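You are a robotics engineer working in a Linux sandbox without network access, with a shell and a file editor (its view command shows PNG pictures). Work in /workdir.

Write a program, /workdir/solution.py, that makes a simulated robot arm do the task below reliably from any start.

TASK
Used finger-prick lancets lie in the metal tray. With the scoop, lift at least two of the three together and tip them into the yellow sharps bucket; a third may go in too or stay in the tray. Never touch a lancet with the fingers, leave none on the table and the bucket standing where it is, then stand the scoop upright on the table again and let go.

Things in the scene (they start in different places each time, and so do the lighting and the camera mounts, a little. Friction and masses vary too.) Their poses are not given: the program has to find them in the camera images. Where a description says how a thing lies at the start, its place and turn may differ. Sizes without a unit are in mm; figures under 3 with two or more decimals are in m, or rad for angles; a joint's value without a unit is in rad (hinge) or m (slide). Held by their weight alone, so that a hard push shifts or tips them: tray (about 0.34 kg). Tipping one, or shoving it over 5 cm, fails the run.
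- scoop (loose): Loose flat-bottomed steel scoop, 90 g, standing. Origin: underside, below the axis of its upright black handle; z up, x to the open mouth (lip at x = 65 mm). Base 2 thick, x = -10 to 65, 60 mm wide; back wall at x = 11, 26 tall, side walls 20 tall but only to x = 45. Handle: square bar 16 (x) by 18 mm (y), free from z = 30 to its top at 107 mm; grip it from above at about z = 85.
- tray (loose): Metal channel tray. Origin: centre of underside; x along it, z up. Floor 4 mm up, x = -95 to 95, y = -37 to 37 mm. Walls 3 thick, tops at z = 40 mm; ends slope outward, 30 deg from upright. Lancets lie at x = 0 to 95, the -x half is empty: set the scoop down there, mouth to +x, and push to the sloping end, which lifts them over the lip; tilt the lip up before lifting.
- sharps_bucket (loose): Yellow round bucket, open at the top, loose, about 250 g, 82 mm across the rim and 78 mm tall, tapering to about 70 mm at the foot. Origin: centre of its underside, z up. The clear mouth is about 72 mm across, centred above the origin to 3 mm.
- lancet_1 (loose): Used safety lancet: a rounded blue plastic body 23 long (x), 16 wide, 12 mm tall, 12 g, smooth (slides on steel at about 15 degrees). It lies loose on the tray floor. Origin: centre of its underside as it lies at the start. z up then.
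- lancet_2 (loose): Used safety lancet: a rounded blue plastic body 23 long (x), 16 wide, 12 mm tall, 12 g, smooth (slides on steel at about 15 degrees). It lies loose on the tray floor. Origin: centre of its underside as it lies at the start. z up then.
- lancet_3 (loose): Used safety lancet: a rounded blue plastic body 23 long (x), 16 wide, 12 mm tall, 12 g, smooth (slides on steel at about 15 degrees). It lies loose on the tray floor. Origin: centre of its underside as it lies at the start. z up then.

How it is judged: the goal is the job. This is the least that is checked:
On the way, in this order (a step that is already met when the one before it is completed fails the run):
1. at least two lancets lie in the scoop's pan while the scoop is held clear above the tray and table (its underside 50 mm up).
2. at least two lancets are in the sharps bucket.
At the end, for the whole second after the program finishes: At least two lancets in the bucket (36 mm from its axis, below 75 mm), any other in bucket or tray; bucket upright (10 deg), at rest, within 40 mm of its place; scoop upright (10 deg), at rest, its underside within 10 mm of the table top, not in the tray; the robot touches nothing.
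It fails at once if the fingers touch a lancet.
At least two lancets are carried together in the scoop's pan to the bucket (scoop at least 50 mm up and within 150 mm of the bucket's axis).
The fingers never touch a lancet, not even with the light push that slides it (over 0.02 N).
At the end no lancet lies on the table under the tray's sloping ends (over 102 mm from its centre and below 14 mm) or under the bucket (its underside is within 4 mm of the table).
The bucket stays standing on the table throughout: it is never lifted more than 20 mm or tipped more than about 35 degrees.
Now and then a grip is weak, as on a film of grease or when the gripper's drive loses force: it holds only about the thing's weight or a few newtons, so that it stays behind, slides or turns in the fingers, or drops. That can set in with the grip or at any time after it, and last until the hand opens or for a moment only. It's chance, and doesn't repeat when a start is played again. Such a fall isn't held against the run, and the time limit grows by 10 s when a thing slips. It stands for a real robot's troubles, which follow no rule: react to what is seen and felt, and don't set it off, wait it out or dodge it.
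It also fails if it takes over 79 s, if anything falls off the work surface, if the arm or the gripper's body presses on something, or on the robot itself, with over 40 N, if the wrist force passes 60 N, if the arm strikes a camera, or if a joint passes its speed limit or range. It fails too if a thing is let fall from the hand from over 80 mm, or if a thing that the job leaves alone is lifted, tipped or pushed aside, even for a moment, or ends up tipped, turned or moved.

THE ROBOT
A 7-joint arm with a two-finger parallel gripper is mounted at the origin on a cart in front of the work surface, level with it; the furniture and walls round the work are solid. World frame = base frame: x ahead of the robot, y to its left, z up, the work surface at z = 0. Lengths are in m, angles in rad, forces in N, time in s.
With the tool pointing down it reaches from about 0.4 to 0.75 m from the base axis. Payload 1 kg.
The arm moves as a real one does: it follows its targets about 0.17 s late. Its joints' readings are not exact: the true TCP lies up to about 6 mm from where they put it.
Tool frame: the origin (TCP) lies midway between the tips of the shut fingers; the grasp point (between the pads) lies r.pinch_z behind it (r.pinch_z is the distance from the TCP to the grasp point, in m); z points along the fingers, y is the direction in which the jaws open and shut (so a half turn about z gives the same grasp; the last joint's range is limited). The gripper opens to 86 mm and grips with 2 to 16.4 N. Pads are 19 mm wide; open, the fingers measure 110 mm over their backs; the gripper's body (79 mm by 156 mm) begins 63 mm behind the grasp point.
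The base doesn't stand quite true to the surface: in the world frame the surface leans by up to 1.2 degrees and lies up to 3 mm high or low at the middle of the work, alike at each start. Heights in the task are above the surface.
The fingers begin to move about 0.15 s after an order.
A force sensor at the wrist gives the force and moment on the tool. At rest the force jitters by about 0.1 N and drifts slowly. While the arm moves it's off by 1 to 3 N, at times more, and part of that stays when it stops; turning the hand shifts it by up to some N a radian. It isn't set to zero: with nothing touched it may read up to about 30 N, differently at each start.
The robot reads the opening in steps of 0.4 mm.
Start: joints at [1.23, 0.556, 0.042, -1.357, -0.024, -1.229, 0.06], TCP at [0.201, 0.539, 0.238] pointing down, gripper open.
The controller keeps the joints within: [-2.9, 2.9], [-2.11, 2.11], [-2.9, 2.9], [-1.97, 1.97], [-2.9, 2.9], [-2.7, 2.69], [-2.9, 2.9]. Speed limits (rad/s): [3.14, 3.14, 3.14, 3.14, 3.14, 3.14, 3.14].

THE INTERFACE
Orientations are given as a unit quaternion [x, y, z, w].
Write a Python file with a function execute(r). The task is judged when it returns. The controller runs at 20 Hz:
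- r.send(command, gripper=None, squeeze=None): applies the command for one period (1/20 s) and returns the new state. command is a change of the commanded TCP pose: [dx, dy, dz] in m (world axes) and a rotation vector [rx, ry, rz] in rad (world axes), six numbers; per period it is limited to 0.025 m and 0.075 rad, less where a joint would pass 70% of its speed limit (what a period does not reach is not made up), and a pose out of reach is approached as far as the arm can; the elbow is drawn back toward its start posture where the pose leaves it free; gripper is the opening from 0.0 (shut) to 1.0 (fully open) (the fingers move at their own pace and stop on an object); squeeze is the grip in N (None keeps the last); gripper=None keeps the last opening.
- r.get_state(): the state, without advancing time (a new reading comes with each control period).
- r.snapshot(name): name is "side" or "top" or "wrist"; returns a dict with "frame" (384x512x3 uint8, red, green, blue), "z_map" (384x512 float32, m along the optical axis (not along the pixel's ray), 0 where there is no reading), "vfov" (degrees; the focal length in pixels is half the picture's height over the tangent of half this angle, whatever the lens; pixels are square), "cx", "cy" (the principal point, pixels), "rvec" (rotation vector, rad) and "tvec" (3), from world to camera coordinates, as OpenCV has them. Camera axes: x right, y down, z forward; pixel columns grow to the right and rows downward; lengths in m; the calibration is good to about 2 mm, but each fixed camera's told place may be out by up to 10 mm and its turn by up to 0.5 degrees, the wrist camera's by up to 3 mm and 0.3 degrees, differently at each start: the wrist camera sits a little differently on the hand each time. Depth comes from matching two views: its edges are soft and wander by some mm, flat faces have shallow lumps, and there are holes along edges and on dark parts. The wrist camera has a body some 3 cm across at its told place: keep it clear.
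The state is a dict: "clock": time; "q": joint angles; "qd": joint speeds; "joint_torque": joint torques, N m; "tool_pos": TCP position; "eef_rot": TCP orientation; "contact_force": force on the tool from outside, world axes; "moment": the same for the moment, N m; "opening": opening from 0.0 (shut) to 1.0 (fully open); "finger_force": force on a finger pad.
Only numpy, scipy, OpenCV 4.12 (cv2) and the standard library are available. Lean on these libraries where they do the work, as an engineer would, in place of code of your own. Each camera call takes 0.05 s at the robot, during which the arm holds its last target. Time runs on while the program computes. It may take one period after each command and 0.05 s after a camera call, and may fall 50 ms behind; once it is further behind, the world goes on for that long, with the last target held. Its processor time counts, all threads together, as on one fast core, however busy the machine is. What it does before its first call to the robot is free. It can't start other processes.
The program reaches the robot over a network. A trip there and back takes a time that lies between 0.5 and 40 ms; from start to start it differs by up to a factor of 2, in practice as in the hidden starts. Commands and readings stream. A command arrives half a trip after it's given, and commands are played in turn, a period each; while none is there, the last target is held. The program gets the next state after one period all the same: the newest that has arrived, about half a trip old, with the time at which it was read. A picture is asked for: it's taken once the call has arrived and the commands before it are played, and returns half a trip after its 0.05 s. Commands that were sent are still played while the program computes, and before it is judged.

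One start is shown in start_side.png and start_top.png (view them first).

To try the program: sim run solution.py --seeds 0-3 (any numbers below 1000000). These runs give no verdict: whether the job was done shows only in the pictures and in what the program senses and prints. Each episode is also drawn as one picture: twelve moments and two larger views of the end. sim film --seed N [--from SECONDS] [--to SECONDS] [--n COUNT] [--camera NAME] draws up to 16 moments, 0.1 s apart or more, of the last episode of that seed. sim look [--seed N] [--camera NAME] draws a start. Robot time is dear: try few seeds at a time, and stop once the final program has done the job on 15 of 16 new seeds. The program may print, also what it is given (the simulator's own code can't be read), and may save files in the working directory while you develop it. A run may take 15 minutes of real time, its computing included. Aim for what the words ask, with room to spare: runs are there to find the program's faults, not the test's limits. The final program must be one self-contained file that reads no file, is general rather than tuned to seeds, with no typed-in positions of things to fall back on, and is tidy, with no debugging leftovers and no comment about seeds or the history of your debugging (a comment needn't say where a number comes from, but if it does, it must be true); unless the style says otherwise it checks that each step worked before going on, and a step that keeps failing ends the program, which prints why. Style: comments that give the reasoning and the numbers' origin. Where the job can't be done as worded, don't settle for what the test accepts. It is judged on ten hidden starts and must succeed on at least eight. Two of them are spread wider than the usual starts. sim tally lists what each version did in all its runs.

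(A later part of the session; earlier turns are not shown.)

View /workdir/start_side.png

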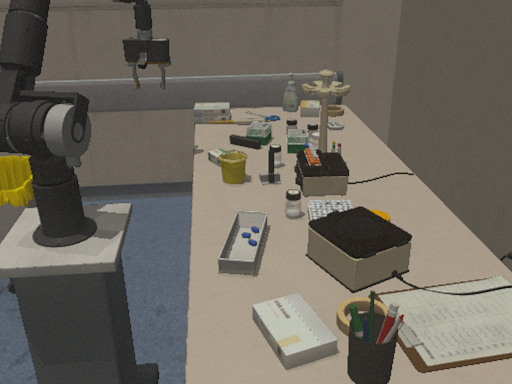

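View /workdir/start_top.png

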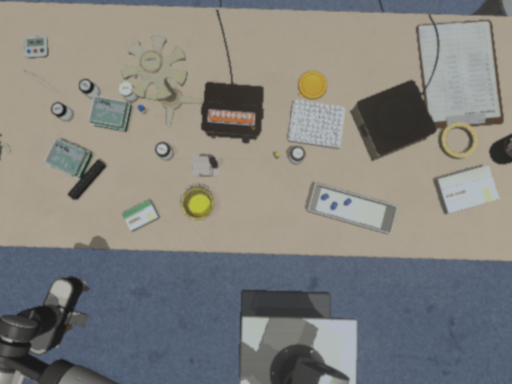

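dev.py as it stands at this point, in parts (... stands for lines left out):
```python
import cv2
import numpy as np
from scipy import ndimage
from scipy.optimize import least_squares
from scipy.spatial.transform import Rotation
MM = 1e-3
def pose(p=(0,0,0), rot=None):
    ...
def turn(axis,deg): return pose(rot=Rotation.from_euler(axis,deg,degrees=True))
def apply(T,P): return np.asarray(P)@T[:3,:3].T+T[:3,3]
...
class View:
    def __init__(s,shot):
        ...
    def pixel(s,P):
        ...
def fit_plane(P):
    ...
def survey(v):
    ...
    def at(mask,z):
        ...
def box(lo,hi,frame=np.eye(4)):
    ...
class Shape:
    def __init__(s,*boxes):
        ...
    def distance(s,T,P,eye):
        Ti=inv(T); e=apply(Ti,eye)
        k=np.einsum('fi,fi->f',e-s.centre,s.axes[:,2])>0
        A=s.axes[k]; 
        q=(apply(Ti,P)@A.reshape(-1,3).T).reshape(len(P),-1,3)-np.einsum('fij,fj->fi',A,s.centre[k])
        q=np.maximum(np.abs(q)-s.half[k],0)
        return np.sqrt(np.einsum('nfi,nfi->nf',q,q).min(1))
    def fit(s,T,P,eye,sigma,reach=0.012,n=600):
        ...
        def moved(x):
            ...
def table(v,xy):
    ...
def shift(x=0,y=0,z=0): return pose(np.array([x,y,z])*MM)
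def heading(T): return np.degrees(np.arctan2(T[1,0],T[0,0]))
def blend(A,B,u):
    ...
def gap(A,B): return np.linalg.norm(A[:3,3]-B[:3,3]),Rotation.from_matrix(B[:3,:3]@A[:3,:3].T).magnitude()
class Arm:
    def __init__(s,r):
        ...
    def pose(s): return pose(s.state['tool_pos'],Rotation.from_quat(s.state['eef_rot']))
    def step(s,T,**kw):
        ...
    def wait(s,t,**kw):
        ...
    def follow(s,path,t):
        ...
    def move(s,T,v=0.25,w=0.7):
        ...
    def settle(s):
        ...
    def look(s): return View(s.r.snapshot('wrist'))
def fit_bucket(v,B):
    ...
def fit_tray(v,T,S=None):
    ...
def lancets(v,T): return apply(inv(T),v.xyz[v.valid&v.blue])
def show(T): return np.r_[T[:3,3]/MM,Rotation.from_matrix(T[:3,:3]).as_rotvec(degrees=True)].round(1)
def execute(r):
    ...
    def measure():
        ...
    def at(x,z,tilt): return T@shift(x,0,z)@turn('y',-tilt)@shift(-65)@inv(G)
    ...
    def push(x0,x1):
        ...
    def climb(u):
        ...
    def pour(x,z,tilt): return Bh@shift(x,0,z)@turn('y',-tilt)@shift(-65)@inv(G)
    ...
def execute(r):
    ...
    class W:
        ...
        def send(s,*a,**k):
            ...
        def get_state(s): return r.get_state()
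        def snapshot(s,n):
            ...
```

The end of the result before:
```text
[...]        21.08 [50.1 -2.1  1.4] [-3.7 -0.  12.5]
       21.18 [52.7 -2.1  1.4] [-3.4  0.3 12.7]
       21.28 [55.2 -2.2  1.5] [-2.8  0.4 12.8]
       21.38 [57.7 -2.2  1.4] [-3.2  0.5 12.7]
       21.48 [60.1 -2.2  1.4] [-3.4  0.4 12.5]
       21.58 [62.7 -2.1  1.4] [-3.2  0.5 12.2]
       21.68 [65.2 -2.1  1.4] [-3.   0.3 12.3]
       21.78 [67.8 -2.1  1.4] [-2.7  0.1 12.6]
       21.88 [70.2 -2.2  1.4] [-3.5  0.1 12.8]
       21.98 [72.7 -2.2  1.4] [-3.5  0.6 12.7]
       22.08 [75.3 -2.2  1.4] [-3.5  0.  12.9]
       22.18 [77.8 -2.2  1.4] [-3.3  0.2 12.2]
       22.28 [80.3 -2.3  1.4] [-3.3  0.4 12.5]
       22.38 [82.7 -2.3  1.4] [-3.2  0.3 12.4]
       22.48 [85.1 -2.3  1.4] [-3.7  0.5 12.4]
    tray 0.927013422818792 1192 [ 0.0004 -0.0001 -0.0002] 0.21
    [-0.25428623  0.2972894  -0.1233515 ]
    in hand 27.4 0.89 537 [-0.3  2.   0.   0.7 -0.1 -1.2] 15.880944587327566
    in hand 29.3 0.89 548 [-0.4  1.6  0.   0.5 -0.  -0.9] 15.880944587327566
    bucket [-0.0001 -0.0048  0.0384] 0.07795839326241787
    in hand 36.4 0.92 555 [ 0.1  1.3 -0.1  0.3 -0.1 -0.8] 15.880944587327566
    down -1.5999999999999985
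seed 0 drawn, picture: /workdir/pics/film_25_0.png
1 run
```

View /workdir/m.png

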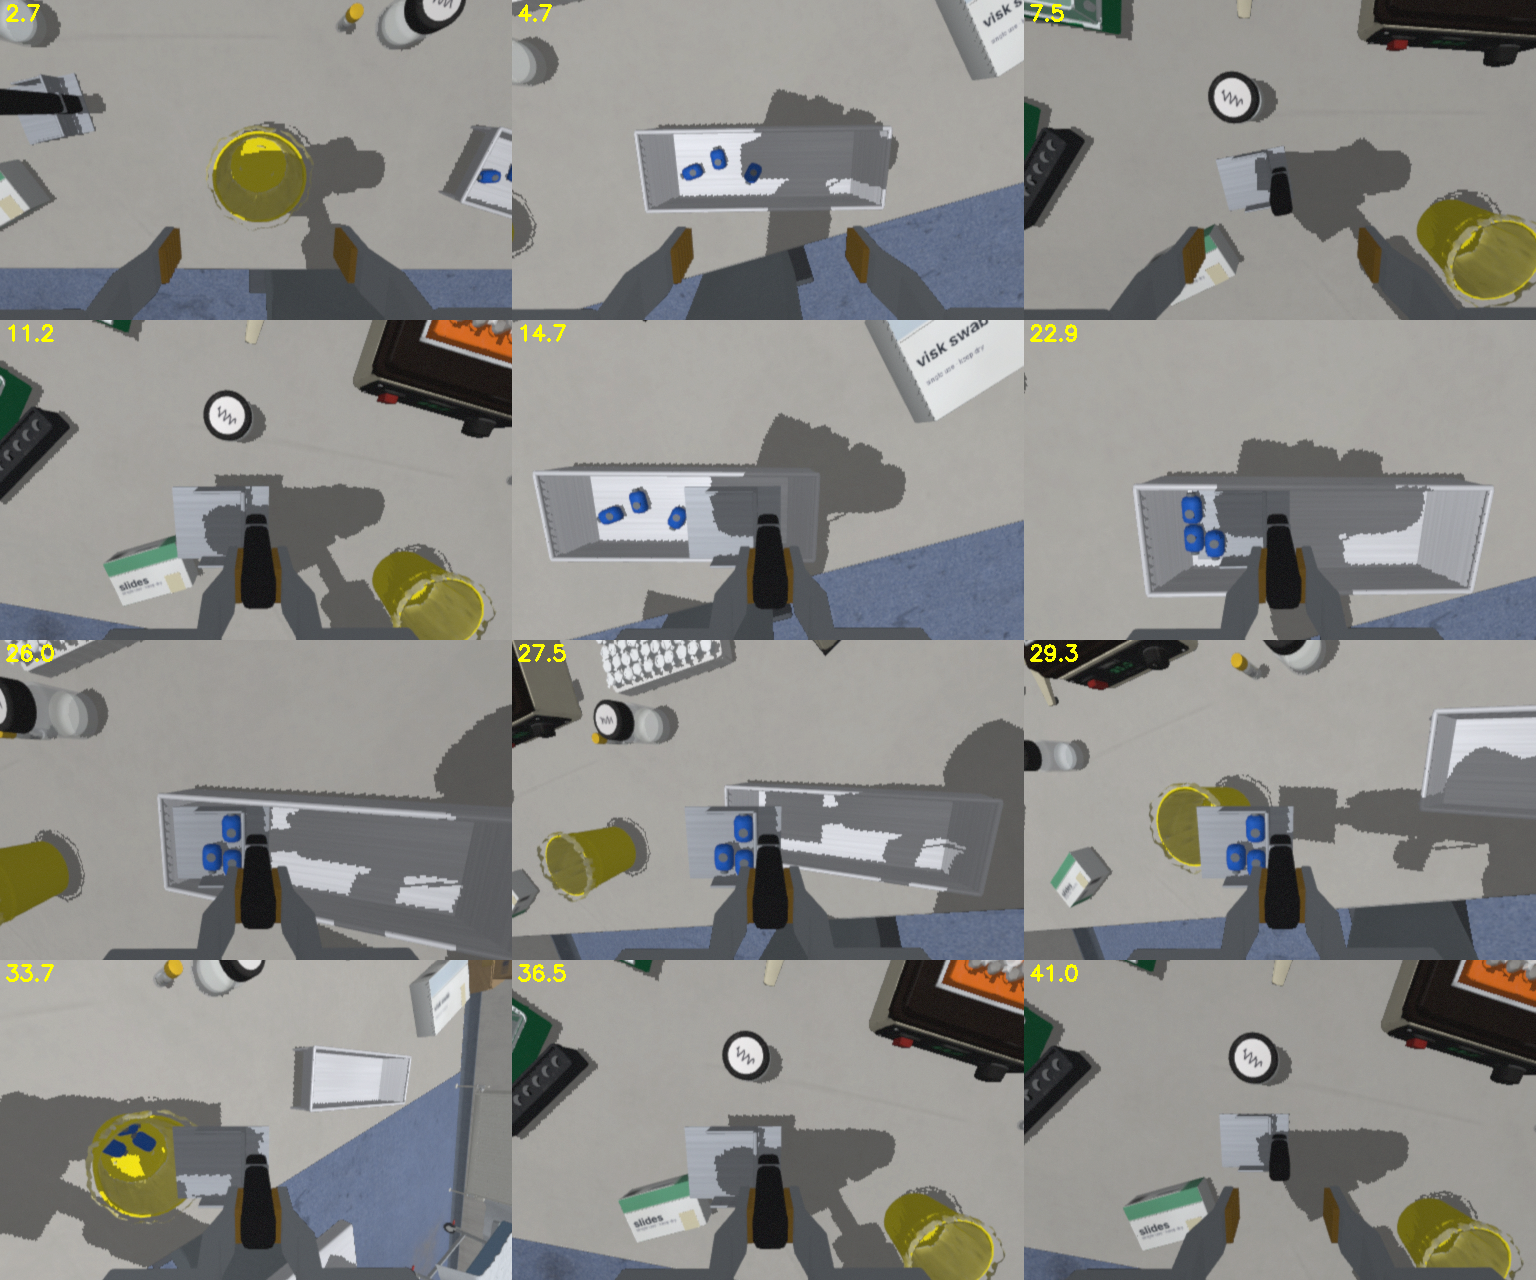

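```bash
cd /workdir; cat > solution.py <<'E'
"""Scoop the used lancets out of the tray and tip them into the sharps bucket.

The top camera says roughly where things are; the wrist camera then fits each
thing's known shape to its depth picture. The scoop in the hand is measured with
that same camera, so the camera's and the joints' errors mostly cancel between the
scoop and what it works on.

The handle is gripped with the jaws along the scoop's length: pushing and tipping
then load the flat pads instead of twisting the handle between them.

Poses are 4x4 matrices in m. shift() takes mm, as the task's drawings do, and
angles are in degrees. "Tilt" is the scoop's pitch, positive with the lip up.
"""
import cv2
import numpy as np
from numpy.linalg import inv, norm
from scipy import ndimage
from scipy.optimize import least_squares
from scipy.spatial import cKDTree
from scipy.spatial.transform import Rotation

MM = 1e-3
RATE = 20                # control periods a second

# Sizes from the task description, mm.
LIP, HEEL = 65, -10      # the ends of the scoop's base along its x
HANDLE = 16              # across the faces that are gripped
FLOOR, FLOOR_END = 4, 95  # the tray floor's height and half length
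SLOPE = np.tan(np.radians(30))  # run per rise of the tray's ends
RIM = 78                 # the bucket's height
STROKE = 86              # the gripper's full opening

GRIP_HEIGHT = 82         # fingertips at 70 mm, far above lancets in the pan
SQUEEZE = 16.4           # N, all there is: a steel handle takes no harm
AJAR = 40 / STROKE       # 12 mm either side of the handle, yet clear of a neighbour
CARRY_TILT = 20          # lancets slide at about 15 degrees, so they stay at the back wall
POUR_TILT = -38          # well past that angle the other way
TRAVEL = RIM + 14        # the scoop's lowest point on its way; clears the bucket
LOOK_HEIGHT = 165        # the TCP for looking down; clears the 107 mm handle
NEAREST = 0.40           # m, the inner limit of the arm's reach


class Failure(Exception):
    """The job cannot go on; the message says why."""


class Slip(Exception):
    """The scoop is no longer held as it was."""


# ---------------------------------------------------------------- geometry

def pose(position=(0, 0, 0), rotation=None):
    T = np.eye(4)
    T[:3, 3] = position
    if rotation is not None:
        T[:3, :3] = rotation.as_matrix()
    return T


def shift(x=0, y=0, z=0):
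    return pose(np.array([x, y, z]) * MM)


def turn(axis, degrees):
    return pose(rotation=Rotation.from_euler(axis, degrees, degrees=True))


def apply(T, points):
    return np.asarray(points) @ T[:3, :3].T + T[:3, 3]


def local(T, points):
    """World points in the frame T, in mm."""
    return apply(inv(T), points) / MM


def within(points, low, high):
    return ((points > low) & (points < high)).all(axis=-1)


def heading(T):
    return np.degrees(np.arctan2(T[1, 0], T[0, 0]))


def lean(T):
    return np.degrees(np.arccos(np.clip(T[2, 2], -1, 1)))


def wrap(degrees):
    return (degrees + 180) % 360 - 180


def rotation_between(A, B):
    return Rotation.from_matrix(B[:3, :3] @ A[:3, :3].T).as_rotvec()


def blend(A, B, u):
    rotation = Rotation.from_rotvec(u * rotation_between(A, B)) * Rotation.from_matrix(A[:3, :3])
    return pose(A[:3, 3] + u * (B[:3, 3] - A[:3, 3]), rotation)


def lip_at(frame, x, z, tilt, y=0):
    """The scoop's pose with the middle of its lip at (x, y, z) mm in frame."""
    return frame @ shift(x, y, z) @ turn('y', -tilt) @ shift(-LIP)


def heel_drop(tilt):
    """How far the heel hangs below the lip, mm."""
    return (LIP - HEEL) * np.sin(np.radians(tilt))


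DOWN = turn('x', 180)    # the tool pointing down, its camera on the +x side


# ---------------------------------------------------------------- shapes

def box(low, high, frame=np.eye(4)):
    """A box's six faces as (centre, axes with the outward normal last, half sizes)."""
    low, high = np.array(low) * MM, np.array(high) * MM
    half = (high - low) / 2
    faces = []
    for k in range(3):
        for sign in (-1, 1):
            axes = np.roll(np.eye(3), -k - 1, axis=0)
            axes[2] *= sign
            faces.append((apply(frame, (low + high) / 2 + axes[2] * half[k]),
                          axes @ frame[:3, :3].T, np.r_[np.roll(half, -k - 1)[:2], 0]))
    return faces


class Shape:
    """A thing made of boxes, to be fitted to depth points."""

    def __init__(self, *boxes):
        self.centre, self.axes, self.half = map(np.array, zip(*sum(boxes, [])))

    def distance(self, T, points, eye):
        """From each point to the nearest face turned to the camera. Leaving out the
        others keeps a fit from settling on the wrong side of a thin wall."""
        back = inv(T)
        facing = np.einsum('fi,fi->f', apply(back, eye) - self.centre, self.axes[:, 2]) > 0
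        axes = self.axes[facing]
        q = (apply(back, points) @ axes.reshape(-1, 3).T).reshape(len(points), len(axes), 3)
        q = np.abs(q - np.einsum('fij,fj->fi', axes, self.centre[facing])) - self.half[facing]
        q = np.maximum(q, 0)
        return np.sqrt(np.einsum('nfi,nfi->nf', q, q).min(axis=1))

    def fit(self, T, points, eye, doubt, reach=12, count=600):
        """Refine T; returns it and the share of nearby points within 2 mm of the shape.

        doubt is how far T may be out in its own x, y, z (mm) and about them (degrees);
        0 locks a direction. The loss is robust because depth edges are smeared.
        """
        points = points[::len(points) // (4 * count) + 1]
        points = points[self.distance(T, points, eye) < reach * MM]
        if len(points) < 60:
            return T, 0.0
        points = points[::len(points) // count + 1]
        doubt = np.array(doubt, float)
        free = doubt > 0

        def moved(x):
            d = np.zeros(6)
            d[free] = x * doubt[free]
            return T @ pose(d[:3] * MM, Rotation.from_rotvec(d[3:], degrees=True))

        def residual(x):
            return np.r_[self.distance(moved(x), points, eye) / MM, x]

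        x = np.zeros(free.sum())
        for scale in (4, 1.5):
            x = least_squares(residual, x, loss='cauchy', f_scale=scale, max_nfev=10, ftol=1e-3).x
        return moved(x), np.mean(self.distance(moved(x), points, eye) < 2 * MM)


SCOOP = Shape(box((HEEL, -30, 0), (LIP, 30, 2)), box((9.5, -30, 2), (11.5, 30, 26)),
              box((11, 28, 2), (45, 30, 20)), box((11, -30, 2), (45, -28, 20)),
              box((-8, -9, 2), (8, 9, 107)))
TRAY_END = shift(FLOOR_END, 0, FLOOR) @ turn('y', 30)   # 41.6 mm long: 36 mm / cos 30
TRAY = Shape(box((-FLOOR_END, -37, 0), (FLOOR_END, 37, FLOOR)),
             box((-116, 37, 0), (116, 40, 40)), box((-116, -40, 0), (116, -37, 40)),
             box((0, -37, 0), (3, 37, 41.6), TRAY_END),
             box((0, -37, 0), (3, 37, 41.6), turn('z', 180) @ TRAY_END))
GOOD_FIT = 0.6           # true fits explain 0.8 to 0.9 of their points

# Where a lancet in the pan, or in the tray, can be seen (mm, in that thing's frame).
IN_PAN = (8, -32, 0), (LIP + 8, 32, 40)
IN_TRAY = (-118, -40, 0), (118, 40, 45)


# ---------------------------------------------------------------- seeing

class View:
    """One picture as coloured world points."""

    def __init__(self, shot):
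        self.depth = shot['z_map']
        self.focal = self.depth.shape[0] / 2 / np.tan(np.radians(shot['vfov']) / 2)
        self.centre = np.array([shot['cx'], shot['cy']])
        self.camera = inv(pose(np.ravel(shot['tvec']), Rotation.from_rotvec(np.ravel(shot['rvec']))))
        self.eye = self.camera[:3, 3]
        row, col = np.indices(self.depth.shape, dtype=np.float32)
        rays = cv2.merge([np.float32((col - self.centre[0]) / self.focal),
                          np.float32((row - self.centre[1]) / self.focal), np.ones_like(col)])
        self.rays = cv2.transform(rays, self.camera[:3, :3])
        self.xyz = self.rays * self.depth[..., None] + self.eye.astype(np.float32)
        self.valid = self.depth > 0
        hsv = cv2.cvtColor(shot['frame'], cv2.COLOR_RGB2HSV)
        self.brightness = hsv[..., 2]
        # Hue and saturation hold up in shadow; steel and table are nearly unsaturated.
        self.blue = cv2.inRange(hsv, (100, 85, 20), (125, 255, 255)) > 0
        self.yellow = cv2.inRange(hsv, (20, 85, 30), (40, 255, 255)) > 0
        self.plain = self.xyz[self.valid & ~self.blue & ~self.yellow]

    def table_at(self, position):
        """A frame on the table's surface under position, from the table round it."""
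        points = self.xyz[::3, ::3][self.valid[::3, ::3]]
        plane = fit_plane(points[norm(points[:, :2] - position[:2], axis=1) < 0.25])
        tilt = Rotation.align_vectors([[-plane[0], -plane[1], 1]], [[0, 0, 1]])[0]
        return pose((*position[:2], plane @ [*position[:2], 1]), tilt)

    def lancets(self, frame, region):
        """The blue points inside region of frame (mm), and their area in mm^2."""
        # Eroded, because depth at a lancet's outline belongs partly to what is behind it.
        seen = self.valid & ndimage.binary_erosion(self.blue)
        points = local(frame, self.xyz[seen])
        inside = within(points, *region)
        return points[inside], np.sum((self.depth[seen][inside] / self.focal / MM) ** 2)


def fit_plane(points):
    """The table as z = a x + b y + c, closing in on it past whatever stands there."""
    points = points[np.abs(points[:, 2]) < 0.03]
    if len(points) < 200:
        raise Failure('the table is not in view')
    A = np.c_[points[:, :2], np.ones(len(points))]
    plane = np.array([0, 0, np.median(points[:, 2])])
    for tolerance in (15, 10, 6, 4, 3):
        near = np.abs(points[:, 2] - A @ plane) < tolerance * MM
        plane = np.linalg.lstsq(A[near], points[near, 2], rcond=None)[0]
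    return plane


class Survey:
    """Rough places of things, from the top camera."""

    def __init__(self, view):
        self.view = view
        self.plane = fit_plane(view.xyz[view.valid][::11])
        self.height = view.xyz[..., 2] - view.xyz[..., :2] @ self.plane[:2] - self.plane[2]
        radius = norm(view.xyz[..., :2], axis=2)
        # The arm's reach with a margin; the floor beside the table is left out.
        self.work = (view.valid & (radius > 0.3) & (radius < 0.8) & (view.xyz[..., 0] > 0.25)
                     & (self.height > -0.02))
        self.pixel = view.eye[2] / view.focal

    def place(self, mask, height):
        """Where a blob stands on the table, given its height (depth at edges is poor)."""
        eye, ray = self.view.eye, self.view.rays[mask].mean(axis=0)
        xy = (eye + ray * (height - eye[2]) / ray[2])[:2]
        return np.r_[xy, self.plane @ [*xy, 1]]

    def bucket(self):
        """The yellow blob that is hollow: a flat yellow lid has no spread of heights."""
        labels, _ = ndimage.label(self.view.yellow)
        found = []
        for i in np.flatnonzero(np.bincount(labels.ravel()) * self.pixel ** 2 > 0.0015)[1:]:
            blob = labels == i
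            if (blob & self.work).sum() > blob.sum() / 2:
                low, high = np.percentile(self.height[blob & self.work], [10, 90])
                if high - low > 0.02:
                    found.append((high - low, self.place(blob, 0.06)))
        if not found:
            raise Failure('no yellow bucket in sight')
        return max(found, key=lambda f: f[0])[1]

    def handles(self):
        """Thin, dark, free-standing posts about as tall as the handle, likeliest first."""
        view = self.view
        dark = view.brightness < 0.45 * np.median(view.brightness[self.work])
        tall = self.work & (self.height > 0.045)
        # Dark things leave holes in the depth, which belong to the blob beside them.
        labels, _ = ndimage.label(tall | (~view.valid & ndimage.binary_dilation(tall, iterations=2)))
        found = []
        for i, window in enumerate(ndimage.find_objects(labels), 1):
            if max(s.stop - s.start for s in window) * self.pixel > 0.07:
                continue
            blob = labels == i
            top = self.height[blob & tall].max(initial=0)
            if 0.07 < top < 0.13 and blob.sum() > 12:
                # Smeared, the handle covers about 500 mm^2 and reads 100 mm tall.
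                odd = abs(np.log(blob.sum() * self.pixel ** 2 / 5e-4)) + abs(top - 0.1) / 0.03
                found.append((odd - dark[blob].mean(), self.place(blob, 0.1)))
        return [place for _, place in sorted(found, key=lambda f: f[0])]

    def tray(self):
        """Where a height map best matches the tray's rim. Which end is which is left open."""
        cell = 4 * MM
        xy = self.view.xyz[self.work][:, :2]
        corner = xy.min(axis=0)
        index = tuple(np.round((xy - corner) / cell).astype(int).T)

        def gather(values):
            grid = np.zeros([i.max() + 1 for i in index], np.float32)
            np.add.at(grid, index, values)
            return cv2.GaussianBlur(grid, (0, 0), 0.7)

        # Clipped at the height the smeared rim reads, so tall things score no better.
        heights = gather(np.clip(self.height[self.work], 0, 0.03)) / (gather(1) + 1e-3)
        u, v = (np.indices((71, 71)) - 35) * cell
        found = []
        for angle in range(0, 180, 4):
            c, s = np.cos(np.radians(angle)), np.sin(np.radians(angle))
            outside = np.maximum(abs(c * u + s * v) - 0.112, abs(c * v - s * u) - 0.0385)
            rim, used = np.exp(-(outside / 0.006) ** 2 / 2), outside < 0.02
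            score = cv2.filter2D(heights, -1, np.float32((rim - rim[used].mean()) * used))
            found.append((score.max(), angle, np.unravel_index(score.argmax(), score.shape)))
        _, angle, best = max(found)
        xy = corner + cell * np.array(best)
        return pose((*xy, self.plane @ [*xy, 1])) @ turn('z', angle)


def fit_bucket(view, guess):
    """Fit the bucket's wall, a cone that is 37.5 mm in radius at the rim."""
    frame = view.table_at(guess[:3, 3])
    points = local(frame, view.xyz[view.valid & view.yellow])
    points = points[within(points, (-70, -70, 25), (70, 70, RIM + 5))]
    if len(points) < 200:
        raise Failure('the bucket is not where it was seen')
    radius = 37.5 + (points[:, 2] - RIM) * 6 / RIM
    fit = least_squares(lambda c: norm(points[:, :2] - c, axis=1) - radius, [0, 0], loss='cauchy')
    if np.mean(np.abs(fit.fun) < 3) < 0.5:
        raise Failure('the yellow thing is not an upright bucket')
    return frame @ shift(*fit.x)


def fit_tray(view, guess, scoop=None):
    frame = view.table_at(guess[:3, 3]) @ turn('z', heading(guess))
    points = view.plain[within(local(frame, view.plain), (-140, -60, 3), (140, 60, 50))]
    if scoop is not None:
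        points = points[~within(local(scoop, points), (HEEL - 4, -33, -10), (LIP + 4, 33, 110))]
    tray, quality = TRAY.fit(frame, points, view.eye, (10, 10, 3, 0, 0, 10), reach=20, count=1200)
    if quality < GOOD_FIT:
        raise Failure('the tray is not where it was seen')
    return tray


def fit_standing_scoop(view, place):
    """The scoop standing near place, or None: the handle's top gives its position,
    and the pan's walls its heading."""
    frame = view.table_at(place)
    points = local(frame, view.plain)
    top = points[within(points, (-40, -40, 92), (40, 40, 120))]
    if len(top) < 30:
        return None
    frame = frame @ shift(*np.median(top[:, :2], axis=0), max(0, np.percentile(top[:, 2], 80) - 107))
    points = local(frame, view.plain)
    near = within(points, (-75, -75, 5), (75, 75, 115))
    walls = view.plain[near & (points[:, 2] < 28)]
    walls = walls[::len(walls) // 600 + 1]
    angle = max(range(0, 360, 8), key=lambda a: np.sum(np.exp(
        -SCOOP.distance(frame @ turn('z', a), walls, view.eye) / (3 * MM))))
    scoop, quality = SCOOP.fit(frame @ turn('z', angle), view.plain[near], view.eye, (10, 10, 0, 0, 0, 10))
    print('standing', round(quality, 2), scoop[:3, 3].round(4), round(heading(scoop)))  #D
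    return scoop if quality > GOOD_FIT else None


# ---------------------------------------------------------------- moving

class Arm:
    """Smooth moves on top of the robot's per-period steps, with a watch on the grip."""

    def __init__(self, robot):
        self.robot = robot
        self.state = robot.get_state()
        self.target = self.tool()
        self.watch = None        # called after every period while something is held

    def tool(self):
        return pose(self.state['tool_pos'], Rotation.from_quat(self.state['eef_rot']))

    def opening(self):
        return self.state['opening'] * STROKE

    def step(self, target, **hand):
        command = np.r_[target[:3, 3] - self.target[:3, 3], rotation_between(self.target, target)]
        self.state = self.robot.send(command, **hand)
        self.target = target
        if self.watch:
            self.watch()

    def hold(self, seconds, **hand):
        """Stay put; returns the mean wrist force."""
        forces = []
        for _ in range(round(seconds * RATE)):
            self.step(self.target, **hand)
            forces.append(self.state['contact_force'])
        return np.mean(forces, axis=0)

    def follow(self, path, seconds):
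        """Run along path(0..1), easing in and out."""
        for u in np.linspace(0, 1, max(2, int(np.ceil(seconds * RATE))) + 1)[1:]:
            self.step(path(u * u * (3 - 2 * u)))

    def move(self, goal, speed=0.25):
        """Go straight to goal. Easing peaks at 1.5 times the mean speed, which stays under
        the controller's limits, and the last term keeps the acceleration to 1 m/s^2."""
        start = self.target
        distance, angle = norm(goal[:3, 3] - start[:3, 3]), norm(rotation_between(start, goal))
        self.follow(lambda u: blend(start, goal, u), max(distance / speed, angle / 0.7, np.sqrt(6 * distance)))

    def settle(self):
        """Let the arm catch up. Joint friction leaves it 1 to 3 mm short; much more than
        that means the controller cut a command, so the target is taken afresh."""
        self.hold(0.4)
        if norm(self.tool()[:3, 3] - self.target[:3, 3]) > 6 * MM:
            self.hold(0.3)
            if norm(self.tool()[:3, 3] - self.target[:3, 3]) > 6 * MM:
                print('resync', self.tool()[:3, 3] - self.target[:3, 3])  #D
                self.target = self.tool()

    def look(self):
        return View(self.robot.snapshot('wrist'))

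    def look_down(self, place, yaw=0):
        """Picture place from above; the camera sees past the fingers on their outer side."""
        over = pose(place) @ turn('z', yaw) @ shift(-15, 0, LOOK_HEIGHT) @ DOWN
        over[:2, 3] *= max(1, NEAREST / norm(over[:2, 3]))
        self.move(over)
        self.settle()
        return self.look()

    def touch_down(self, depth):
        """Sink at 6 mm/s, by depth mm at most, until the wrist feels the ground."""
        self.hold(0.3)
        rest = self.hold(0.25)
        for _ in range(round(depth / 0.3)):
            self.step(shift(z=-0.3) @ self.target)
            if self.state['contact_force'][2] - rest[2] > 1.5:
                return rest, True
        return rest, self.hold(0.2)[2] - rest[2] > 1.0


# ---------------------------------------------------------------- the job

class Job:
    def __init__(self, robot):
        self.robot = robot
        self.survey = Survey(View(robot.snapshot('top')))
        self.arm = Arm(robot)
        self.tray = self.bucket = None
        self.home = None         # where the scoop stood at first: known to be a free spot
        self.scoop = None        # where it was last seen or left
        self.grip = None         # its pose in the tool frame while it is held
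        self.grip_as_taken = None
        self.lancet_area = None  # what one lancet shows from above, mm^2
        self.delivered = False

    def say(self, text):
        print(f"{self.arm.state['clock']:5.1f} s  {text}")

    def run(self):
        self.find_things()
        for _ in range(5):
            try:
                self.pick_up()
                if not self.delivered:
                    self.load()
                    self.pour()
                self.put_back()
                return
            except Slip as slip:
                self.say(f'slip: {slip}')
                self.recover()
        raise Failure('the scoop keeps slipping')

    # ------------------------------------------------------------ finding

    def find_things(self):
        arm = self.arm
        place = self.survey.bucket()
        self.bucket = fit_bucket(arm.look_down(place), pose(place))

        guess = self.survey.tray()
        view = arm.look_down(guess[:3, 3], heading(guess) - 90)
        self.tray = fit_tray(view, guess)
        points, area = view.lancets(self.tray, IN_TRAY)
        if area < 200:
            raise Failure('no lancets to be seen in the tray')
        self.lancet_area = area / 3
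        print('area', area / 3, points.min(0).round(), points.max(0).round())  #D
        if points[:, 0].mean() < 0:      # the lancets mark the +x half
            self.tray = self.tray @ turn('z', 180)

        for place in self.survey.handles()[:3]:
            self.home = self.scoop = fit_standing_scoop(arm.look_down(place), place)
            if self.scoop is not None:
                return
        raise Failure('no scoop in sight')

    # ------------------------------------------------------------ holding the scoop

    def held(self):
        return self.arm.tool() @ self.grip

    def carry(self, scoop, speed=0.25):
        self.arm.move(scoop @ inv(self.grip), speed)

    def carry_along(self, path, seconds):
        self.arm.follow(lambda u: path(u) @ inv(self.grip), seconds)

    def feel_grip(self):
        if self.arm.opening() < HANDLE - 4:
            raise Slip('the fingers have shut on nothing')
        if self.arm.state['finger_force'] < SQUEEZE / 3:
            raise Slip('the fingers have lost their force')

    def measure_grip(self, view):
        """Fit the scoop in the hand; returns the fit's quality. The pads fix it along
        the jaws, but it can slide down between them and swing sideways."""
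        tool = self.arm.tool()
        best = None
        for slid, swung in [(0, 0)] + [(z, a) for z in (0, 12, 24) for a in (0, -15, 15) if z or a]:
            guess = tool @ self.grip @ shift(z=GRIP_HEIGHT) @ turn('x', swung) @ shift(z=-GRIP_HEIGHT - slid)
            points = view.plain[within(local(guess, view.plain), (-20, -40, -8), (75, 40, 60))]
            scoop, quality = SCOOP.fit(guess, points, view.eye, (3, 5, 5, 3, 1, 1), reach=8)
            if best is None or quality > best[0]:
                best = quality, scoop
            if quality > 0.78:
                break
        self.grip = inv(tool) @ best[1]
        return best[0]

    def check_grip(self):
        """Look at the scoop in the hand, bring its pose up to date and return the view."""
        view = self.arm.look()
        quality = self.measure_grip(view)
        moved = inv(self.grip_as_taken) @ self.grip
        print('   grip', round(self.arm.state['clock'], 1), round(quality, 2), (moved[:3, 3] / MM).round(1), np.degrees(rotation_between(np.eye(4), moved)).round(1), 'pan', round(self.in_pan(view), 2))  #D
        if quality < GOOD_FIT:
            raise Slip('the scoop is not where the hand held it')
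        if abs(moved[2, 3]) > 4 * MM or lean(moved) > 5:
            raise Slip('the scoop has moved in the fingers')
        return view

    def in_pan(self, view):
        """How many lancets' worth of blue lies in the pan."""
        return view.lancets(self.held(), IN_PAN)[1] / self.lancet_area

    def pick_up(self):
        arm = self.arm
        # Of the two ways round, the one that keeps the last joint nearer its middle,
        # both here and in the tray.
        side = min((-90, 90), key=lambda s: max(abs(wrap(heading(T) + s)) for T in (self.scoop, self.tray)))
        hand = shift(z=GRIP_HEIGHT - self.robot.pinch_z / MM) @ turn('z', side) @ DOWN
        arm.step(arm.target, gripper=AJAR)
        arm.move(self.scoop @ shift(z=50) @ hand)
        arm.move(self.scoop @ hand, speed=0.1)
        arm.hold(0.15)
        arm.hold(0.8, gripper=0.0, squeeze=SQUEEZE)
        self.grip = inv(arm.tool()) @ self.scoop
        if abs(arm.opening() - HANDLE) > 3:
            raise Slip('the fingers did not close on the handle')
        self.measure_grip(arm.look())
        self.grip_as_taken = self.grip
        arm.watch = self.feel_grip
        # See that it comes along before there is any height to fall from.
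        arm.move(shift(z=12) @ arm.target)
        arm.hold(0.2)
        self.check_grip()
        self.say('holding the scoop')

    def rise(self, height=TRAVEL):
        """Straight up until the scoop's lowest corner is height mm above the table."""
        corners = [(x * MM, y * MM, 0) for x in (HEEL, LIP) for y in (-0.03 / MM, 0.03 / MM)]
        lowest = local(self.bucket, apply(self.arm.target @ self.grip, corners))[:, 2].min()
        if lowest < height - 2:
            self.arm.move(shift(z=height - lowest) @ self.arm.target)

    # ------------------------------------------------------------ scooping

    def load(self):
        for _ in range(3):
            start = self.hover_over_tray()
            self.push(start)
            view = self.climb()
            if self.in_pan(view) > 1.4:
                self.say('lancets are in the pan')
                return
            self.say('fewer than two lancets came into the pan')
        raise Failure('two lancets would not go into the scoop')

    def hover_over_tray(self):
        """Bring the scoop over the tray's empty half; returns where the lip is to land."""
        start = -FLOOR_END + 7 + LIP - HEEL      # the heel 7 mm from the far slope
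        self.rise()
        self.carry(lip_at(self.tray, start, TRAVEL + heel_drop(5), 5))
        self.carry(lip_at(self.tray, start, 56, 5))
        self.arm.settle()
        view = self.check_grip()
        self.tray = fit_tray(view, self.tray, self.held())
        return start

    def push(self, start):
        """Set the lip on the floor and slide it to the foot of the slope.

        The scoop is pitched a little nose down so that it is the lip that touches, and
        the height is steered to keep a light load on it.
        """
        arm, tilt = self.arm, -1.5
        self.carry(lip_at(self.tray, start, FLOOR + 5, tilt), speed=0.1)
        rest, touched = arm.touch_down(11)
        _, y, z = local(self.tray, apply(arm.target @ self.grip, (LIP * MM, 0, 0)))
        print('   touch', touched, z.round(1), (local(self.tray, apply(self.held(), (LIP * MM, 0, 0)))).round(1))  #D
        if not touched:
            self.check_grip()
            raise Slip('the scoop gives way instead of bearing on the floor')
        z0, x, lead = z, start, 0
        for i in range(10 * RATE):
            lip = local(self.tray, apply(self.held(), (LIP * MM, 0, 0)))
            force = self.tray[:3, :3].T @ (arm.state['contact_force'] - rest)
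            if i % 8 == 0: print('      ', round(arm.state['clock'], 1), lip.round(1), np.round([x, y, z], 1), force.round(1))  #D
            if lip[0] > FLOOR_END - 2 or x > FLOOR_END + 3:
                break
            x += np.clip((FLOOR_END - x) / 6, 0.25, min(1.75, 0.25 * (i + 1)))
            y = np.clip(y - 0.08 * lip[1], -5, 5)
            z = np.clip(z + 0.04 * np.clip(force[2] - 2.5, -3, 6), z0 - 4, z0 + 4)
            arm.step(lip_at(self.tray, x, z, tilt, y) @ inv(self.grip))
        arm.hold(0.2)
        print('       end', (local(self.tray, apply(self.held(), (LIP * MM, 0, 0)))).round(1), np.round([x, y, z], 1), (self.tray[:3, :3].T @ (arm.state['contact_force'] - rest)).round(1))  #D

    def climb(self):
        """Tilt up about the heel while the lip follows the slope, so that no gap opens
        for a lancet to fall back through."""
        view = self.check_grip()
        t0 = self.tray  #D
        self.tray = fit_tray(view, self.tray, self.held())
        print('   tray moved', local(t0, self.tray[:3, 3]).round(1))  #D
        x0, y, z0 = local(self.tray, apply(self.arm.target @ self.grip, (LIP * MM, 0, 0)))

        def path(u):
            rise = 33 * u                    # stops just under the top of the 36 mm slope
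            tilt = np.degrees(np.arcsin(rise / (LIP - HEEL))) - 1.5
            ease = min(1, 5 * u)
            return lip_at(self.tray, x0 + ease * (FLOOR_END - 2 - x0) + rise * SLOPE, z0 + rise + ease, tilt, y)

        self.carry_along(path, 2.0)
        self.arm.hold(0.5)
        return self.check_grip()

    # ------------------------------------------------------------ pouring

    def pour(self):
        arm = self.arm
        facing = turn('z', heading(self.tray))
        high = TRAVEL + heel_drop(CARRY_TILT)
        self.rise()
        self.carry(lip_at(self.bucket @ facing, -40, high, CARRY_TILT), speed=0.18)
        arm.settle()
        view = self.check_grip()
        b0 = self.bucket  #D
        self.bucket = fit_bucket(view, self.bucket)
        print('   bucket moved', local(b0 @ facing, self.bucket[:3, 3]).round(1))  #D
        frame = self.bucket @ facing
        # The lip 14 mm short of the axis has its corners inside the mouth, and leaves the
        # lancets 50 mm to fly. It gets there before the pan slopes toward it.
        self.carry(lip_at(frame, -14, RIM + 9, 0), speed=0.1)
        self.carry_along(lambda u: lip_at(frame, -14, RIM + 9 - 4 * u, POUR_TILT * u), 2.4)
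        arm.hold(0.5)
        view = self.check_grip()
        if self.in_pan(view) > 0.15:
            self.carry(lip_at(frame, -14, RIM + 5, POUR_TILT - 15))
            arm.hold(0.6)
            view = self.check_grip()
            if self.in_pan(view) > 0.15:
                raise Failure('a lancet sticks in the scoop')
        self.delivered = True
        print('   in bucket', view.lancets(self.bucket, ((-40, -40, -5), (40, 40, RIM)))[1] / self.lancet_area)  #D
        self.carry(lip_at(frame, -14, TRAVEL, 0))
        self.say('tipped into the bucket')

    # ------------------------------------------------------------ putting down

    def put_back(self):
        self.rise()
        self.carry(self.home @ shift(z=TRAVEL))
        self.carry(self.home @ shift(z=12), speed=0.15)
        self.arm.hold(0.2)
        self.check_grip()
        self.carry(self.home @ shift(z=4))
        print('   down', self.arm.touch_down(10)[1], local(self.home, self.held()[:3, 3]).round(1))  #D
        self.let_go()
        view = self.arm.look_down(self.scoop[:3, 3], heading(self.arm.target))
        if fit_standing_scoop(view, self.scoop[:3, 3]) is None:
            raise Failure('the scoop did not stay standing')
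        self.say('the scoop stands on the table')

    def let_go(self):
        self.arm.watch = None
        self.scoop = self.held()
        self.arm.hold(0.6, gripper=AJAR)
        self.grip = None
        self.arm.move(shift(z=max(0, LOOK_HEIGHT - self.arm.target[2, 3] / MM)) @ self.arm.target)

    def recover(self):
        self.arm.watch = None
        for _ in range(8):
            self.arm.hold(0.2)
            self.arm.look()
            print(self.arm.opening(), self.arm.state['finger_force'])
        raise Failure('no recovery')


def execute(r):
    try:
        Job(r).run()
    except Failure as failure:
        print(f'Stopped: {failure}')
E
cat > go.sh <<'E'
cat solution.py ${2:-harness.py} > dev.py; sim run dev.py --seeds $1 > out.txt; cat out.txt >> all.txt
E
sh go.sh 1-4; cat out.txt
```

```text
seed 1: ran (34.9 s, 0.71 s of it while the program computed)
  peaks (forces smoothed over 0.04 s; joint_speed as a share of its limit): {'wrist_N': 9.36, 'joint_speed': 0.33}
  printed:
    TAG 0696cc05
    area 158.47308674626927 [ 11. -19.  11.] [83.  9. 17.]
    standing 0.77 [ 0.4074  0.2917 -0.0009] 95
       grip 8.7 0.85 [1.2 0.8 0.2] [0.2 0.4 0.7] pan 0.0
      8.7 s  holding the scoop
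       grip 11.9 0.91 [1.7 0.8 0. ] [ 0.2 -0.1  0.6] pan 0.0
       touch True 2.4 [-13.3  -0.8   3.7]
           14.2 [-13.3  -0.8   3.7] [-13.    0.1   2.4] [ 0.3 -0.   1.7]
           14.6 [-14.  -1.   3.] [-4.2  0.7  3.1] [-1.4  0.2  8.6]
           15.0 [ 0.2 -0.3  1.9] [9.8 1.3 5. ] [-2.1  0.2  8.7]
           15.4 [16.7  0.5  2.5] [23.8  1.2  6.4] [-1.7 -0.2  5.6]
           15.8 [32.1  0.6  5.2] [37.8  0.3  5.9] [ 0.2 -0.1 -0.6]
           16.2 [45.7 -0.5  5.4] [51.8  0.3  5. ] [ 0.  -0.  -0.1]
           16.6 [59.6 -0.3  4.6] [65.8  0.6  4.1] [-0.3 -0.  -0.7]
           17.0 [73.6 -0.1  3.7] [79.8  0.7  3.2] [-0.5 -0.2  0.3]
           17.4 [86.5 -0.5  3.2] [91.   0.9  2.5] [-1.1 -0.2  0.8]
           17.8 [91.9 -0.4  2.9] [94.2  1.2  2.5] [-0.9 -0.2  3.8]
           end [94.2  0.2  2.9] [95.2  1.3  2.7] [-1.2 -0.2  4.3]
       grip 18.2 0.79 [ 1.4  0.1 -0.1] [-0.9 -1.9  0.8] pan 3.69
       tray moved [ 0.8 -0.2  0.1]
       grip 20.8 0.69 [3.2 0.8 0.1] [ 0.1 -0.3  0.2] pan 3.03
     20.8 s  lancets are in the pan
       grip 23.0 0.9 [1.7 0.7 0.4] [ 0.3 -0.1  0.3] pan 3.05
       bucket moved [-2.6  0.9 -0.1]
       grip 26.5 0.93 [1.8 1.1 0.3] [0.4 0.2 0.3] pan 0.0
       in bucket 2.8611738260550004
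     27.5 s  tipped into the bucket
       grip 29.6 0.94 [1.4 1.1 0.2] [0.4 0.2 0.2] pan 0.0
       down True [-0.6 -1.  -0.1]
    standing 0.76 [ 0.409  0.291 -0.001] 95
     33.5 s  the scoop stands on the table
seed 2: ran (21.91 s, 0.45 s of it while the program computed)
  peaks (forces smoothed over 0.04 s; joint_speed as a share of its limit): {'wrist_N': 18.85, 'joint_speed': 0.52}
  printed:
    TAG 0696cc59
    area 164.37303804578593 [ 11. -12.   6.] [88. 21. 17.]
    standing 0.86 [ 0.3717  0.2001 -0.003 ] 36
       grip 9.9 0.82 [ -0.4 -13.7   0.4] [-1.1 -0.2  0.6] pan 0.0
      9.9 s  holding the scoop
       grip 13.1 0.91 [-0.4 -6.2  0.3] [-1.3 -0.1  1. ] pan 0.0
       touch True 6.9 [-10.6  -4.9   9.6]
           14.6 [-10.6  -4.9   9.6] [-13.    0.    6.9] [ 0.9 -0.5  1.8]
           15.0 [-11.1  -5.6   9.2] [-4.2  3.6  6.9] [-3.7 -1.1  4.9]
           15.4 [ 0.  -1.1  7.4] [9.8 5.  7.7] [-4.3 -1.6  2.4]
           15.8 [15.7  1.6  6.4] [23.8  4.5  7. ] [-3.1 -0.1 -2.9]
           16.2 [30.7  1.6  6.6] [37.8  3.5  6.1] [-3.5 -0.4 -3.4]
           16.6 [45.   3.8  4.7] [51.8  2.1  5.1] [-2.9  0.1 -4.1]
           17.0 [59.7 -0.3  4.7] [65.8  0.8  4.2] [-2.8 -1.1 -3.9]
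           17.4 [73.9  0.3  3.6] [79.8  1.   3.2] [-2.7 -0.3 -4.1]
           17.8 [87.5  0.5  2.8] [91.   0.7  2.9] [-2.5 -0.3 -4.4]
           18.2 [93.  -0.1  2.9] [94.2  0.5  2.9] [-2.6 -0.2 -4.4]
           end [93.8 -0.7  3.1] [94.4  0.5  2.9] [-2.4  0.  -4.5]
       grip 18.5 0.85 [ 5.8 -6.3 -5.8] [ -1.2  -2.4 -35.5] pan 0.0
     18.5 s  slip: the scoop has moved in the fingers
    15.880944587327566 16.408698856830597
    15.880944587327566 16.423976719379425
    15.880944587327566 16.40930861234665
    15.880944587327566 16.403412222862244
    15.880944587327566 16.41188621520996
    15.880944587327566 16.430715322494507
    16.241875146130464 16.450237333774567
    16.241875146130464 16.494898796081543
    Stopped: no recovery
seed 3: ran (36.99 s, 0.81 s of it while the program computed)
  peaks (forces smoothed over 0.04 s; joint_speed as a share of its limit): {'wrist_N': 9.69, 'joint_speed': 0.38}
  printed:
    TAG 0696cbf1
    area 156.4337242767354 [  8. -16.   8.] [89. 16. 17.]
    standing 0.83 [0.3955 0.3119 0.    ] 65
       grip 9.8 0.86 [-0.7  0.3  0.1] [0.5 0.1 1.9] pan 0.0
      9.8 s  holding the scoop
       grip 13.7 0.93 [ 0.4  0.3 -0.1] [ 0.1 -0.2  2.5] pan 0.0
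       touch True 2.4 [-13.   -1.    3.7]
           16.0 [-13.   -1.    3.7] [-13.    0.1   2.4] [-0.2 -0.8  1.6]
           16.4 [-13.9  -1.2   3. ] [-4.2  0.8  3. ] [-2.  -0.8  9.2]
           16.8 [-0.1  0.1  1.7] [9.8 1.2 5. ] [-2.1 -0.5  8. ]
           17.2 [16.3  0.6  2.1] [23.8  0.9  6.4] [-0.7 -0.9  4.8]
           17.6 [32.3  0.1  5.2] [37.8  0.1  5.8] [-0.  -0.2  0. ]
           18.0 [45.9 -0.6  5.4] [51.8  0.4  5. ] [-0.2 -0.6  0.1]
           18.4 [59.8 -0.3  4.7] [65.8  0.7  4.3] [-0.2 -0.4  0.2]
           18.8 [73.8 -0.1  3.9] [79.8  0.8  3.5] [-0.4 -0.3 -0.3]
           19.2 [87.2 -0.   3.1] [91.   0.9  2.7] [-0.6 -0.3 -0.1]
           19.6 [92.2 -0.4  2.8] [94.2  1.   2.1] [-0.9 -0.5  2. ]
           end [94.1 -0.2  2.6] [95.2  1.1  2.1] [-0.8 -0.6  3.9]
       grip 20.0 0.78 [0.8 0.3 0.1] [-0.1 -1.8  1.7] pan 3.62
       tray moved [ 0.6 -0.1  0.2]
       grip 22.7 0.66 [2.1 0.3 0.2] [ 0.2 -0.2  1.6] pan 3.35
     22.7 s  lancets are in the pan
       grip 25.1 0.88 [-0.8  0.1 -3. ] [-0.   0.2  2.2] pan 3.23
       bucket moved [-2.9 -0.  -0.8]
       grip 28.6 0.95 [ 0.4  0.1 -3.1] [ 0.1 -0.   2.6] pan 0.0
       in bucket 2.048238443079331
     29.6 s  tipped into the bucket
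       grip 31.7 0.9 [-0.1  0.  -3.2] [-0.1  0.   2.7] pan 0.0
       down True [ 0.2 -0.9 -0.1]
    standing 0.79 [3.971e-01 3.123e-01 1.000e-04] 65
     35.6 s  the scoop stands on the table
seed 4: ran (36.41 s, 0.47 s of it while the program computed)
  peaks (forces smoothed over 0.04 s; joint_speed as a share of its limit): {'wrist_N': 14.05, 'joint_speed': 0.39}
  printed:
    TAG 069791b9
    area 153.5894045322075 [ 12. -19.  12.] [90. 27. 17.]
    standing 0.84 [ 0.4774  0.2185 -0.0023] 57
       grip 9.8 0.9 [-1.8  0.5  0.2] [0.3 0.5 0.5] pan 0.0
      9.8 s  holding the scoop
       grip 13.4 0.93 [-0.5  0.5  0.3] [0.4 0.5 0.4] pan 0.0
       touch True 2.1 [-13.1  -0.9   3.5]
           15.7 [-13.1  -0.9   3.5] [-13.    0.1   2.1] [-0.3  0.3  2.5]
           16.1 [-13.7  -1.1   3. ] [-4.2  0.8  2.9] [-1.8  0.2  8.3]
           16.5 [-0.4 -1.   2. ] [9.8 1.7 4.8] [-2.3 -0.2  9.9]
           16.9 [15.7  0.7  2.5] [23.8  1.8  6.1] [-1.8 -0.2  6.6]
           17.3 [30.6  0.3  2.5] [37.8  1.4  6.1] [-1.2  0.2  7. ]
           17.7 [44.7 -0.   2.6] [51.8  1.3  6.1] [-1.2 -0.4  6.6]
           18.1 [58.5 -0.   2.6] [65.8  1.3  6.1] [-1.4 -1.   6.7]
           18.5 [72.4 -0.1  2.6] [79.8  1.4  6.1] [-2.   0.1  6.6]
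           18.9 [85.6 -0.1  2.7] [91.   1.4  6.1] [-2.   0.1  6.8]
           19.3 [91.4 -0.   2.7] [94.2  1.4  6.1] [-1.7 -0.3  6.7]
           end [93.9  0.   2.7] [95.9  1.4  6.1] [-1.6  0.1  6.7]
       grip 19.9 0.81 [-1.9  0.3 -0.3] [-0.2 -1.6  1.2] pan 3.64
       tray moved [ 0.3 -0.3  0.2]
       grip 22.5 0.81 [0.5 0.4 0.3] [0.2 0.1 0.9] pan 2.83
     22.5 s  lancets are in the pan
       grip 24.6 0.9 [0.5 0.8 0.2] [ 0.5 -0.1  0.9] pan 2.84
       bucket moved [-2.7 -0.1 -0.6]
       grip 28.1 0.93 [0.4 0.7 0.3] [0.2 0.3 0.7] pan 0.0
       in bucket 3.7464077343822852
     29.1 s  tipped into the bucket
       grip 31.1 0.93 [0.2 0.8 0.2] [0.3 0.3 0.9] pan 0.0
       down True [ 0.  -0.8 -0.2]
    standing 0.79 [ 0.4788  0.2187 -0.0026] 57
     35.0 s  the scoop stands on the table
seed 1 drawn, picture: /workdir/pics/film_29_1.png
seed 2 drawn, picture: /workdir/pics/film_29_2.png
seed 3 drawn, picture: /workdir/pics/film_29_3.png
seed 4 drawn, picture: /workdir/pics/film_29_4.png
4 run
```

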